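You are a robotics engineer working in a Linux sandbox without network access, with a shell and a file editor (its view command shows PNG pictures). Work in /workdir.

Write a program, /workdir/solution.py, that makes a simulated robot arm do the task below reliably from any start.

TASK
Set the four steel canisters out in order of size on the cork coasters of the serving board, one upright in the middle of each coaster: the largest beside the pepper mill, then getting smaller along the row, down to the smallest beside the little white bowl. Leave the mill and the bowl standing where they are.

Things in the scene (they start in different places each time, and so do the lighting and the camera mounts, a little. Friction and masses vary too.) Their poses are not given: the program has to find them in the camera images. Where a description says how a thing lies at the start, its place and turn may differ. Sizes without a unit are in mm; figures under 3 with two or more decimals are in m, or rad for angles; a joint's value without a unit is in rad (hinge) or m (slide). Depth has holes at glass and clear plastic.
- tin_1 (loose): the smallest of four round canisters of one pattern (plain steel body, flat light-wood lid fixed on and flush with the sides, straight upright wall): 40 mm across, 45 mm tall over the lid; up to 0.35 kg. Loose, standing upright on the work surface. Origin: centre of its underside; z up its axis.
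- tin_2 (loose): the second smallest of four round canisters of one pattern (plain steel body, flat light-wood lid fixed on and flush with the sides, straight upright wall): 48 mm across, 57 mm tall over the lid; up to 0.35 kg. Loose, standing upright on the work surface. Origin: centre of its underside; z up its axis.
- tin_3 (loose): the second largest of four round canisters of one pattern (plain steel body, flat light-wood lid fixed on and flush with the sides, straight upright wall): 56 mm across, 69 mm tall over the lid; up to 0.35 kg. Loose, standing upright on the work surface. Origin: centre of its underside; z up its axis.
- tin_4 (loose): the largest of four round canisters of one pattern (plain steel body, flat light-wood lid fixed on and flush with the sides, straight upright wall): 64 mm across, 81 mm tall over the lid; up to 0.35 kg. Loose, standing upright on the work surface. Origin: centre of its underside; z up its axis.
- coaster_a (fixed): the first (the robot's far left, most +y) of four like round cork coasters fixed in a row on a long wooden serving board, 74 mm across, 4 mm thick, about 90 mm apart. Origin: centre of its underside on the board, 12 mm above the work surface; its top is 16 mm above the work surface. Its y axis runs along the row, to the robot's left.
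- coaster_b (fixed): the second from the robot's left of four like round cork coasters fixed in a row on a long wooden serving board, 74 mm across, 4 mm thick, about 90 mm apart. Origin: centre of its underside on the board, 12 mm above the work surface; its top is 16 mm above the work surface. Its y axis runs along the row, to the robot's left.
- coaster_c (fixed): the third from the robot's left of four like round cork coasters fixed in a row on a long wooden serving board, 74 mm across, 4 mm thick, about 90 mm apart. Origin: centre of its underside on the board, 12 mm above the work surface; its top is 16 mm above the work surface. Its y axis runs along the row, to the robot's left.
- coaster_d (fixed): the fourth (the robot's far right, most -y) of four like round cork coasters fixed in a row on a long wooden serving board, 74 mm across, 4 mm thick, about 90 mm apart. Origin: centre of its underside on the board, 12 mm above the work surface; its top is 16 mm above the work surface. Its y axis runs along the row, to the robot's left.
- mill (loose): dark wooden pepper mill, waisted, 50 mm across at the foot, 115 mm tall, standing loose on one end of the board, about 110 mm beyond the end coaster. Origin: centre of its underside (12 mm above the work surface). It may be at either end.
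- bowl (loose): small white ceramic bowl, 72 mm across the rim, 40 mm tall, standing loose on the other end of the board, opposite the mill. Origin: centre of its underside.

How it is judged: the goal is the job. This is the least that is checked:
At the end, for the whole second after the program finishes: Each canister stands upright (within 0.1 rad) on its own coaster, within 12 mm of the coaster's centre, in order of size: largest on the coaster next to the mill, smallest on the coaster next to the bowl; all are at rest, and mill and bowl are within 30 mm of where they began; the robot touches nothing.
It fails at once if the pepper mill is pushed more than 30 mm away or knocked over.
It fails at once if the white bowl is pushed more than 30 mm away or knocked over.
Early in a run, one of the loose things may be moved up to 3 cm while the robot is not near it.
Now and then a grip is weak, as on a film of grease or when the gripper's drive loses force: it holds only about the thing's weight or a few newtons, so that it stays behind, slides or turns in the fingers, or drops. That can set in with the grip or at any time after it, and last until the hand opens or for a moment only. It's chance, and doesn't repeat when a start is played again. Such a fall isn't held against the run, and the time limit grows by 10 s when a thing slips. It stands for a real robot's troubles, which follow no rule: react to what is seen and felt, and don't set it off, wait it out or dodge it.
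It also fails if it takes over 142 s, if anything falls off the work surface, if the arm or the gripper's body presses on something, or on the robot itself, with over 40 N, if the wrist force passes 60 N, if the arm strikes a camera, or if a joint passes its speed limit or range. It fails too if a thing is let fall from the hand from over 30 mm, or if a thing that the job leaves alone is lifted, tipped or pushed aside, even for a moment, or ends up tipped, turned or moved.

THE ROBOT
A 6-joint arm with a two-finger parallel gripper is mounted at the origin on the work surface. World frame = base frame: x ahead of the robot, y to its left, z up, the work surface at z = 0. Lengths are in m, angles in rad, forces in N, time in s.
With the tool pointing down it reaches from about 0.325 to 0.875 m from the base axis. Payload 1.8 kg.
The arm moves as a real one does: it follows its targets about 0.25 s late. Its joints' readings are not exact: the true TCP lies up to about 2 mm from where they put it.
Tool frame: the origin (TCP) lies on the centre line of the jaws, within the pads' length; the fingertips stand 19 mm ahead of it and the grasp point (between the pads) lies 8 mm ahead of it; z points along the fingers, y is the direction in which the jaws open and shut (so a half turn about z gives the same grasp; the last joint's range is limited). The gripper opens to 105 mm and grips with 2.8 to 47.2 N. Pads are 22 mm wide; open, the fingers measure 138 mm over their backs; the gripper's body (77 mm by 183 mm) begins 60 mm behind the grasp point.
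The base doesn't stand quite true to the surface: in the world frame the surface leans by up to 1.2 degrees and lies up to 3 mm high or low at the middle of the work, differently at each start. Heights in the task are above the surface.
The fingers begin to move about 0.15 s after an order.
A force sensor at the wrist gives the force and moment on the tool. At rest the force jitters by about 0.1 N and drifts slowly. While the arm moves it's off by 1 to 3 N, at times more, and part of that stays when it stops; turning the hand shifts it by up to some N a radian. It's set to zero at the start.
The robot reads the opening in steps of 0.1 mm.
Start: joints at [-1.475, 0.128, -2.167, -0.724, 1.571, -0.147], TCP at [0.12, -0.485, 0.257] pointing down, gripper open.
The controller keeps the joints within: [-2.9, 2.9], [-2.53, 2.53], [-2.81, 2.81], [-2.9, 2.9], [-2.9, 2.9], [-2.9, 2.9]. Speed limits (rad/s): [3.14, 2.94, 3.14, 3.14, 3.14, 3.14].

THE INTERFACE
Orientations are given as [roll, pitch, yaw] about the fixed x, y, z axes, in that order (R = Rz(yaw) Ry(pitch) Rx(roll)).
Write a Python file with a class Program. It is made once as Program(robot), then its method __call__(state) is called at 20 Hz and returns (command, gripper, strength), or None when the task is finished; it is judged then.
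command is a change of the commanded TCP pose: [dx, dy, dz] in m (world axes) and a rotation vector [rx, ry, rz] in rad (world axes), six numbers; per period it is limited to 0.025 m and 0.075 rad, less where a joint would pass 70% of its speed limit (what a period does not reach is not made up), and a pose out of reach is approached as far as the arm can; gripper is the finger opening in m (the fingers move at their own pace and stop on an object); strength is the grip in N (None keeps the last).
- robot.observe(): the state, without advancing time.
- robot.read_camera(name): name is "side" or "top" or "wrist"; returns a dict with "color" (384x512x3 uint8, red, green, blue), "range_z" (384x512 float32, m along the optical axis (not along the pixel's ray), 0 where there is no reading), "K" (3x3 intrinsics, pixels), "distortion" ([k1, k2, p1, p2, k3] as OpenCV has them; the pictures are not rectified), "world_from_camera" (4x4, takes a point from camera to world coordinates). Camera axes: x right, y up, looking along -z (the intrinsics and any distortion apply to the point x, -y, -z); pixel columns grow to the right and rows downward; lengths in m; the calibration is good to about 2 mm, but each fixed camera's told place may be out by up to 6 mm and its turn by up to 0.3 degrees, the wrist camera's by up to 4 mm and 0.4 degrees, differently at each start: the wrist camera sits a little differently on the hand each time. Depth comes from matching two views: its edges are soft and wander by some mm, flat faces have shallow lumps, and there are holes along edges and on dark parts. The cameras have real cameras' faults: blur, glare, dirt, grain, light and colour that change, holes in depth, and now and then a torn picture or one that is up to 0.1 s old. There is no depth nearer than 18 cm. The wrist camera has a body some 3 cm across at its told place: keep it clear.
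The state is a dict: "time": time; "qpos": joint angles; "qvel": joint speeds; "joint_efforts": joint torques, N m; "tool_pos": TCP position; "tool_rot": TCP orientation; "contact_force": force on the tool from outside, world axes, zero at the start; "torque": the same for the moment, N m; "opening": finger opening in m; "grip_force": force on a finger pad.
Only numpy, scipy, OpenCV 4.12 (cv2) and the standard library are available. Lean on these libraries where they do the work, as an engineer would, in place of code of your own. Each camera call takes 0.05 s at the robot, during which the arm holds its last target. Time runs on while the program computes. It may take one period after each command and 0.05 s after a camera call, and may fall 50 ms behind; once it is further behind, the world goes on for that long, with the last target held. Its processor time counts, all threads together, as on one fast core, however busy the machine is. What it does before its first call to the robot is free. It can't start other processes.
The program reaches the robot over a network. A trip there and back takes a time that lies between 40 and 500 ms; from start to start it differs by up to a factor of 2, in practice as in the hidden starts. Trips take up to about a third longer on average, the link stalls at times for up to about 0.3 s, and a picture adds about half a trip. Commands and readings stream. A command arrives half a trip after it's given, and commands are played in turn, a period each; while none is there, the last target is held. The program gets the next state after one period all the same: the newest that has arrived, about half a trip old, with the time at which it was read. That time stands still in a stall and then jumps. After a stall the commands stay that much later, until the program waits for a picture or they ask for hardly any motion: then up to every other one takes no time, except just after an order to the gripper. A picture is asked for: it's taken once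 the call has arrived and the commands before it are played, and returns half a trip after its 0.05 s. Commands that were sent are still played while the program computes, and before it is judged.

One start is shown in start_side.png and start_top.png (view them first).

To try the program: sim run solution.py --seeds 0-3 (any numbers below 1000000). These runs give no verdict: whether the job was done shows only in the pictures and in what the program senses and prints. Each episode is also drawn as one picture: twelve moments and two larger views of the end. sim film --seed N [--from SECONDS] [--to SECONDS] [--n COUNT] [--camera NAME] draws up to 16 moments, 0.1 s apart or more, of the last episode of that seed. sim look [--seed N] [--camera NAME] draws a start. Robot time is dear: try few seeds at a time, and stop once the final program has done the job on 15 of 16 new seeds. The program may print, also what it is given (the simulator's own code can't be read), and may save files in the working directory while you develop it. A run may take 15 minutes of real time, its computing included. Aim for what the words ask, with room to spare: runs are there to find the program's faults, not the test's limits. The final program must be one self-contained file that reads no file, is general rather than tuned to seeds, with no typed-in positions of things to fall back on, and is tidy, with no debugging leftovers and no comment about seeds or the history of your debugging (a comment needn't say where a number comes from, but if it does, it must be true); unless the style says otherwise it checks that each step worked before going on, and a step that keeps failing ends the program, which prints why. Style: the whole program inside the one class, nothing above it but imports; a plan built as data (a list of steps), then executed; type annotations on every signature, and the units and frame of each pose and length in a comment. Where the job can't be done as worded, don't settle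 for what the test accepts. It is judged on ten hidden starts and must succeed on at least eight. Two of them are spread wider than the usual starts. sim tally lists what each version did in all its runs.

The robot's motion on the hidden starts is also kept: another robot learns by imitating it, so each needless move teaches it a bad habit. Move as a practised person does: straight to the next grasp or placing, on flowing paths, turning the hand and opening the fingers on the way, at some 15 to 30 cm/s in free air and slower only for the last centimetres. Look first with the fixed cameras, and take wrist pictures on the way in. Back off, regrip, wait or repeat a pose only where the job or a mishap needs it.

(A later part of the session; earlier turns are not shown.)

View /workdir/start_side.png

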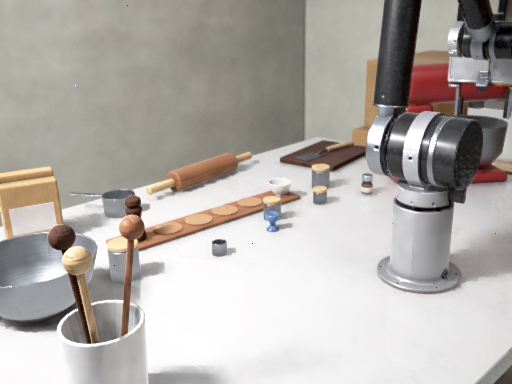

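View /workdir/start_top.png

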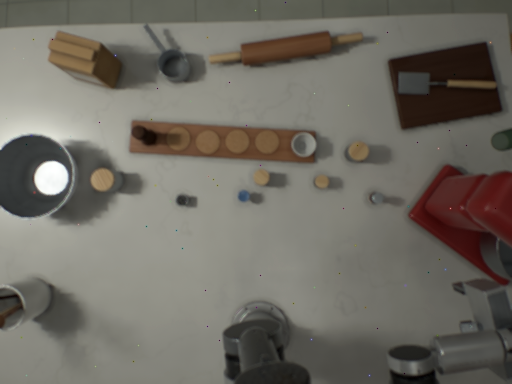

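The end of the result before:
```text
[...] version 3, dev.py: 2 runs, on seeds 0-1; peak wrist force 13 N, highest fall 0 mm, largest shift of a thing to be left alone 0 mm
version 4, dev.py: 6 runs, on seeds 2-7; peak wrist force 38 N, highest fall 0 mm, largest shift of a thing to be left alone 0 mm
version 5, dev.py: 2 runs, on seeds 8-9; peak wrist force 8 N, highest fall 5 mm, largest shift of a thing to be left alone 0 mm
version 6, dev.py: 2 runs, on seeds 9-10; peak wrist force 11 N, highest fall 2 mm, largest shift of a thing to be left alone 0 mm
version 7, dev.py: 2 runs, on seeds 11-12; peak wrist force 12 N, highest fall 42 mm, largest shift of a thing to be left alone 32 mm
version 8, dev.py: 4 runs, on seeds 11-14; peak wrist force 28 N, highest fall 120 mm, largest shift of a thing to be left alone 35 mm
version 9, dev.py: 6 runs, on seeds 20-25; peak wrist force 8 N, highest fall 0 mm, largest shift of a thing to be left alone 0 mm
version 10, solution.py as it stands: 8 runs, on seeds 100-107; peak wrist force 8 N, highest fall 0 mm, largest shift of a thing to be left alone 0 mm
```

```bash
cd /workdir && grep -v "fit r" runs.log | grep -n -i -E "seed|shift|TEST|Giving|slipped|lies|met|room|placed" | sed -n 1,220p | cut -c1-220; ls; sed -n 755,825p solution.py
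```

```text
1:seed 0: ran (29.36 s, 0.2 s of it while the program computed)
6:seed 1: ran (30.49 s, 0.15 s of it while the program computed)
11:seed 0 drawn, picture: /workdir/pics/film_11_0.png
12:seed 1 drawn, picture: /workdir/pics/film_11_1.png
14:seed 2: ran (28.49 s, 0.23 s of it while the program computed)
17:    8.5 s: 64 mm canister placed, seen 2.0 mm off the middle
18:    14.3 s: 56 mm canister placed, seen 4.2 mm off the middle
19:    20.5 s: 48 mm canister placed, seen 2.4 mm off the middle
20:    25.8 s: 40 mm canister placed, seen 2.2 mm off the middle
23:seed 3: ran (29.26 s, 0.33 s of it while the program computed)
26:    7.8 s: 64 mm canister placed, seen 2.1 mm off the middle
27:    13.6 s: 56 mm canister placed, seen 3.8 mm off the middle
28:    20.4 s: 48 mm canister placed, seen 4.0 mm off the middle
29:    26.5 s: 40 mm canister placed, seen 3.1 mm off the middle
32:seed 4: ran (27.52 s, 0.3 s of it while the program computed)
35:    7.3 s: 64 mm canister placed, seen 2.5 mm off the middle
36:    12.9 s: 56 mm canister placed, seen 2.3 mm off the middle
37:    18.4 s: 48 mm canister placed, seen 2.9 mm off the middle
38:    24.8 s: 40 mm canister placed, seen 5.0 mm off the middle
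41:seed 5: ran (31.93 s, 0.33 s of it while the program computed)
44:    7.7 s: 64 mm canister placed, seen 2.3 mm off the middle
45:    15.5 s: 56 mm canister placed, seen 1.0 mm off the middle
46:    21.0 s: 48 mm canister placed, seen 2.6 mm off the middle
47:    29.2 s: 40 mm canister placed, seen 3.8 mm off the middle
50:seed 6: ran (30.71 s, 0.2 s of it while the program computed)
53:    7.8 s: 64 mm canister placed, seen 1.9 mm off the middle
54:    14.8 s: 56 mm canister placed, seen 4.0 mm off the middle
55:    21.9 s: 48 mm canister placed, seen 2.0 mm off the middle
56:    28.0 s: 40 mm canister placed, seen 2.1 mm off the middle
59:seed 7: ran (29.39 s, 0.22 s of it while the program computed)
62:    8.9 s: 64 mm canister placed, seen 2.5 mm off the middle
63:    15.4 s: 56 mm canister placed, seen 2.4 mm off the middle
64:    20.7 s: 48 mm canister placed, seen 3.1 mm off the middle
65:    26.5 s: 40 mm canister placed, seen 3.1 mm off the middle
68:seed 2 drawn, picture: /workdir/pics/film_17_2.png
69:seed 3 drawn, picture: /workdir/pics/film_17_3.png
70:seed 4 drawn, picture: /workdir/pics/film_17_4.png
71:seed 5 drawn, picture: /workdir/pics/film_17_5.png
72:seed 6 drawn, picture: /workdir/pics/film_17_6.png
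73:seed 7 drawn, picture: /workdir/pics/film_17_7.png
75:seed 8: ran (70.31 s, 0.53 s of it while the program computed)
78:    9.2 s: place, 64 mm canister: TEST laid down
81:    12.1 s: the 64 mm canister lies on its side; standing it up
82:    25.9 s: 64 mm canister placed, seen 1.4 mm off the middle
83:    34.3 s: 56 mm canister placed, seen 0.7 mm off the middle
84:    39.7 s: 48 mm canister placed, seen 2.4 mm off the middle
85:    49.6 s: place, 40 mm canister: TEST laid down
88:    52.3 s: the 40 mm canister lies on its side; standing it up
89:    67.6 s: 40 mm canister placed, seen 2.2 mm off the middle
92:seed 9: ran (21.8 s, 0.24 s of it while the program computed)
100:    Giving up on the 64 mm canister after 5 failures.
102:seed 8 drawn, picture: /workdir/pics/film_19_8.png
103:seed 9 drawn, picture: /workdir/pics/film_19_9.png
105:seed 9: ran (46.29 s, 0.68 s of it while the program computed)
110:    10.8 s: 64 mm canister placed, seen 1.9 mm off the middle
111:    17.7 s: 56 mm canister placed, seen 3.7 mm off the middle
112:    25.3 s: place, 48 mm canister: TEST laid down
114:    30.6 s: place, 48 mm canister: it slipped out of the fingers
116:    37.1 s: 48 mm canister placed, seen 2.0 mm off the middle
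119:    43.8 s: 40 mm canister placed, seen 0.7 mm off the middle
122:seed 10: ran (60.68 s, 0.56 s of it while the program computed)
125:    9.7 s: place, 64 mm canister: TEST laid down
129:    19.1 s: stand_up, 64 mm canister: TEST turned
132:    20.9 s: the 64 mm canister lies on its side; standing it up
133:    34.6 s: 64 mm canister placed, seen 0.6 mm off the middle
134:    40.9 s: 56 mm canister placed, seen 1.1 mm off the middle
137:    51.8 s: 48 mm canister placed, seen 4.1 mm off the middle
138:    57.8 s: 40 mm canister placed, seen 2.4 mm off the middle
141:seed 9 drawn, picture: /workdir/pics/film_21_9.png
142:seed 10 drawn, picture: /workdir/pics/film_21_10.png
144:seed 11: ran (15.82 s, 0.42 s of it while the program computed)
147:    7.6 s: place, 64 mm canister: it slipped out of the fingers
151:    11.0 s: the 64 mm canister lies on its side; standing it up
152:    11.0 s: stand_up, 64 mm canister: it lies where the fingers cannot get round it
159:    12.8 s: the 64 mm canister lies on its side; standing it up
160:    12.8 s: stand_up, 64 mm canister: it lies where the fingers cannot get round it
164:    13.8 s: the 64 mm canister lies on its side; standing it up
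165:    13.8 s: stand_up, 64 mm canister: it lies where the fingers cannot get round it
168:    14.4 s: the 64 mm canister lies on its side; standing it up
169:    14.4 s: stand_up, 64 mm canister: it lies where the fingers cannot get round it
170:    Giving up on the 64 mm canister after 5 failures.
172:seed 12: ran (66.28 s, 0.39 s of it while the program computed)
175:    7.5 s: 64 mm canister placed, seen 3.0 mm off the middle
176:    11.5 s: place, 56 mm canister: it slipped out of the fingers
178:    18.1 s: 56 mm canister placed, seen 1.6 mm off the middle
179:    22.7 s: 48 mm canister placed, seen 1.8 mm off the middle
180:    27.3 s: place, 40 mm canister: it slipped out of the fingers
183:    28.8 s: the 40 mm canister lies on its side; standing it up
184:    43.0 s: 40 mm canister placed, seen 3.9 mm off the middle
190:    Giving up on the 64 mm canister after 5 failures.
192:seed 11 drawn, picture: /workdir/pics/film_23_11.png
193:seed 12 drawn, picture: /workdir/pics/film_23_12.png
195:seed 11: ran (71.93 s, 0.96 s of it while the program computed)
198:    7.3 s: place, 64 mm canister: it slipped out of the fingers
201:    8.9 s: the 64 mm canister lies on its side; standing it up
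202:    8.9 s: stand_up, 64 mm canister: it lies where the fingers cannot get round it
203:    13.5 s: 56 mm canister placed
204:    18.4 s: place, 48 mm canister: it slipped out of the fingers
207:    19.9 s: the 48 mm canister lies on its side; standing it up
208:    19.9 s: stand_up, 48 mm canister: it lies where the fingers cannot get round it
209:    25.8 s: place, 40 mm canister: it slipped out of the fingers
212:    27.5 s: the 40 mm canister lies on its side; standing it up
213:    27.5 s: stand_up, 40 mm canister: it lies where the fingers cannot get round it
217:    31.9 s: the 64 mm canister lies on its side; standing it up
218:    46.6 s: 64 mm canister placed
221:    49.2 s: the 48 mm canister lies on its side; standing it up
222:    63.2 s: 48 mm canister placed
225:    66.7 s: the 40 mm canister lies on its side; standing it up
226:    66.7 s: stand_up, 40 mm canister: it lies where the fingers cannot get round it
229:    68.6 s: the 40 mm canister lies on its side; standing it up
230:    68.6 s: stand_up, 40 mm canister: it lies where the fingers cannot get round it
233:    70.4 s: the 40 mm canister lies on its side; standing it up
234:    70.4 s: stand_up, 40 mm canister: it lies where the fingers cannot get round it
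235:    Giving up on the 40 mm canister after 5 failures.
237:seed 12: stopped at 85.41 s: the program stopped with an error, or used up its computing time (85.41 s, 0.66 s of it while the program computed)
245:    7.4 s: 64 mm canister placed
246:    14.0 s: 56 mm canister placed
247:    19.7 s: place, 48 mm canister: it slipped out of the fingers
250:    21.2 s: the 48 mm canister lies on its side; standing it up
251:    35.6 s: 48 mm canister placed
252:    40.2 s: place, 40 mm canister: it slipped out of the fingers
255:    41.6 s: the 40 mm canister lies on its side; standing it up
256:    54.9 s: 40 mm canister placed
259:    62.0 s: 64 mm canister placed
264:    68.6 s: the 56 mm canister lies on its side; standing it up
265:    84.2 s: 56 mm canister placed
267:seed 13: ran (78.22 s, 0.9 s of it while the program computed)
270:    5.7 s: place, 64 mm canister: it slipped out of the fingers
272:    11.2 s: 64 mm canister placed
273:    17.3 s: 56 mm canister placed
274:    22.9 s: place, 48 mm canister: it slipped out of the fingers
277:    24.7 s: the 48 mm canister lies on its side; standing it up
278:    38.0 s: 48 mm canister placed
279:    42.6 s: place, 40 mm canister: it slipped out of the fingers
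282:    44.2 s: the 40 mm canister lies on its side; standing it up
283:    57.9 s: 40 mm canister placed
287:    60.8 s: the 56 mm canister lies on its side; standing it up
288:    75.6 s: 56 mm canister placed
291:seed 14: ran (76.4 s, 1.18 s of it while the program computed)
294:    6.3 s: place, 64 mm canister: it slipped out of the fingers
298:    7.9 s: the 64 mm canister lies on its side; standing it up
299:    12.0 s: stand_up, 64 mm canister: it slipped out of the fingers
302:    13.9 s: the 64 mm canister lies on its side; standing it up
303:    26.7 s: 64 mm canister placed
304:    33.5 s: 56 mm canister placed
305:    39.8 s: place, 48 mm canister: it slipped out of the fingers
308:    41.3 s: the 48 mm canister lies on its side; standing it up
309:    41.3 s: stand_up, 48 mm canister: it lies where the fingers cannot get round it
310:    46.0 s: place, 40 mm canister: it slipped out of the fingers
313:    47.9 s: the 40 mm canister lies on its side; standing it up
314:    62.2 s: 40 mm canister placed
324:    Giving up on the 48 mm canister after 5 failures.
326:seed 11 drawn, picture: /workdir/pics/film_27_11.png
327:seed 12 drawn, picture: /workdir/pics/film_27_12.png
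328:seed 13 drawn, picture: /workdir/pics/film_27_13.png
329:seed 14 drawn, picture: /workdir/pics/film_27_14.png
331:seed 20: ran (34.38 s, 0.51 s of it while the program computed)
334:    6.4 s: 64 mm canister placed
335:    11.7 s: 56 mm canister placed
336:    18.6 s: 48 mm canister placed
337:    24.7 s: 40 mm canister placed
342:seed 21: ran (36.66 s, 0.42 s of it while the program computed)
345:    8.5 s: 64 mm canister placed
346:    14.8 s: 56 mm canister placed
347:    20.8 s: 48 mm canister placed
348:    27.9 s: 40 mm canister placed
353:seed 22: ran (36.2 s, 0.43 s of it while the program computed)
356:    8.6 s: 64 mm canister placed
357:    14.1 s: 56 mm canister placed
358:    21.2 s: 48 mm canister placed
359:    26.5 s: 40 mm canister placed
364:seed 23: ran (34.34 s, 0.38 s of it while the program computed)
367:    8.3 s: 64 mm canister placed
368:    14.0 s: 56 mm canister placed
369:    20.6 s: 48 mm canister placed
370:    25.4 s: 40 mm canister placed
375:seed 24: ran (34.14 s, 0.42 s of it while the program computed)
378:    8.2 s: 64 mm canister placed
379:    14.1 s: 56 mm canister placed
380:    19.1 s: 48 mm canister placed
381:    25.7 s: 40 mm canister placed
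386:seed 25: ran (35.53 s, 0.37 s of it while the program computed)
389:    7.4 s: 64 mm canister placed
390:    13.2 s: 56 mm canister placed
391:    19.9 s: 48 mm canister placed
392:    26.6 s: 40 mm canister placed
397:seed 20 drawn, picture: /workdir/pics/film_33_20.png
398:seed 21 drawn, picture: /workdir/pics/film_33_21.png
399:seed 22 drawn, picture: /workdir/pics/film_33_22.png
400:seed 23 drawn, picture: /workdir/pics/film_33_23.png
401:seed 24 drawn, picture: /workdir/pics/film_33_24.png
402:seed 25 drawn, picture: /workdir/pics/film_33_25.png
a.png
b.png
c.png
chk64.py
data
dev.py
dev.sh
devtail.py
drop.py
ed.py
edit1.py
edit10.py
edit2.py
edit3.py
edit4.py
edit5.py
edit6.py
edit7.py
edit8.py
edit9.py
final1.log
fk.py
margins.py
meas.py
mont.py
off.py
offstray.py
pics
pk.py
probe0.py
probe1.py
proto.py
rig.py
ring.py
ring2.py
rowchk.py
runs.log
show.py
showall.py
slide.py
solution.py
start_side.png
start_top.png
stats.py
ticks.py
u.py
v.py
v2.py
v3.py
w0.png
w1.png
w2.png
            return
        self.top_errors.append(error + self.top_shift)
        change = np.median(self.top_errors, axis=0) - self.top_shift
        self.top_shift += change
        self.top_chart, self.bare_chart = (ndimage.shift(chart, np.round(change / self.CELL), order=0)
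                                           for chart in (self.top_chart, self.bare_chart))
        for tin in self.tins:
            if not tin.placed:
                tin.xy = tin.xy + change
            if not tin.coaster_match:
                tin.coaster = tin.coaster + change

    # ------------------------------------------------------------------ seeing

    def look(self, camera: str) -> View:
        """Takes a picture and finds the work surface in it."""
        frame = self.robot.read_camera(camera)
        self.state = self.robot.observe()
        frame = dict(frame, world_from_camera=np.array(frame["world_from_camera"]))
        if camera == "top":
            frame["world_from_camera"][:2, 3] += self.top_shift
        depth = np.where(frame["range_z"] > 0, frame["range_z"], np.float32(np.nan))
        if camera not in self.rays:
            pixels = np.indices(depth.shape, np.float32)[::-1].reshape(2, -1).T.copy()
            xy = cv2.undistortPoints(pixels, np.array(frame["K"]), np.array(frame["distortion"]))[:, 0]
            self.rays[camera] = np.dstack([xy[:, 0].reshape(depth.shape), -xy[:, 1].reshape(depth.shape),
                                           -np.ones_like(depth)])
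        points = cv2.transform(self.rays[camera] * depth[..., None], frame["world_from_camera"][:3])

        some = points[::5, ::5].reshape(-1, 3).astype(float)
        some = some[(np.abs(some[:, 2] - self.surface(some[:, :2])) < 0.025)
                    & (np.linalg.norm(some[:, :2], axis=1) < 0.85)]
        plane = self.plane.copy()
        if len(some) > 200:
            terms = np.column_stack([some[:, :2], np.ones(len(some))])
            plane[2] += np.percentile(some[:, 2] - terms @ plane, 35)
            for band in (0.006, 0.005, 0.004, 0.003, 0.003, 0.003):
                on = np.abs(some[:, 2] - terms @ plane) < band
                plane = np.linalg.lstsq(terms[on], some[on, 2], rcond=None)[0]
        height = cv2.transform(points, np.array([[-plane[0], -plane[1], 1, -plane[2]]]))
        view = self.View(frame, points, plane, height, 0.003 if camera == "top" else 0.0015)
        if camera == "top":
            self.hide_robot(view)
        return view

    def look_down(self) -> View:
        """A wrist picture on the way down, which also sets the level of the surface.

        A stale picture shows the surface too low, so a level that is new must be seen twice.
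        """
        for _ in range(3):
            view = self.look("wrist")
            shift = view.plane @ np.r_[self.pose[:2], 1] - self.surface(self.pose[:2])  # m
            self.plane[2] += shift
            if abs(shift) < 0.0025:
                break
        return view

    @staticmethod
    def warmth(view: View) -> np.ndarray:
        """Per pixel, the log of red over blue beyond the work surface's: high on wood, low on steel."""
        colour = view.frame["color"].astype(np.float32) + 8
        warmth = np.log(colour[..., 0] / colour[..., 2])
        return warmth - np.median(warmth[::4, ::4][np.abs(view.height[::4, ::4]) < 0.004])

    def find_upright(self, tin: Tin, chart: np.ndarray, warmth: np.ndarray) -> Optional[np.ndarray]:
        """World xy (m) of a free-standing wooden disc of the size and height of the canister's lid."""
        def share(mask: np.ndarray, kernel: np.ndarray) -> np.ndarray:
            return cv2.filter2D(mask.astype(np.float32), -1, kernel.astype(np.float32) / kernel.sum())

        distance = np.hypot(*np.mgrid[-13:14, -13:14]) * self.CELL
```

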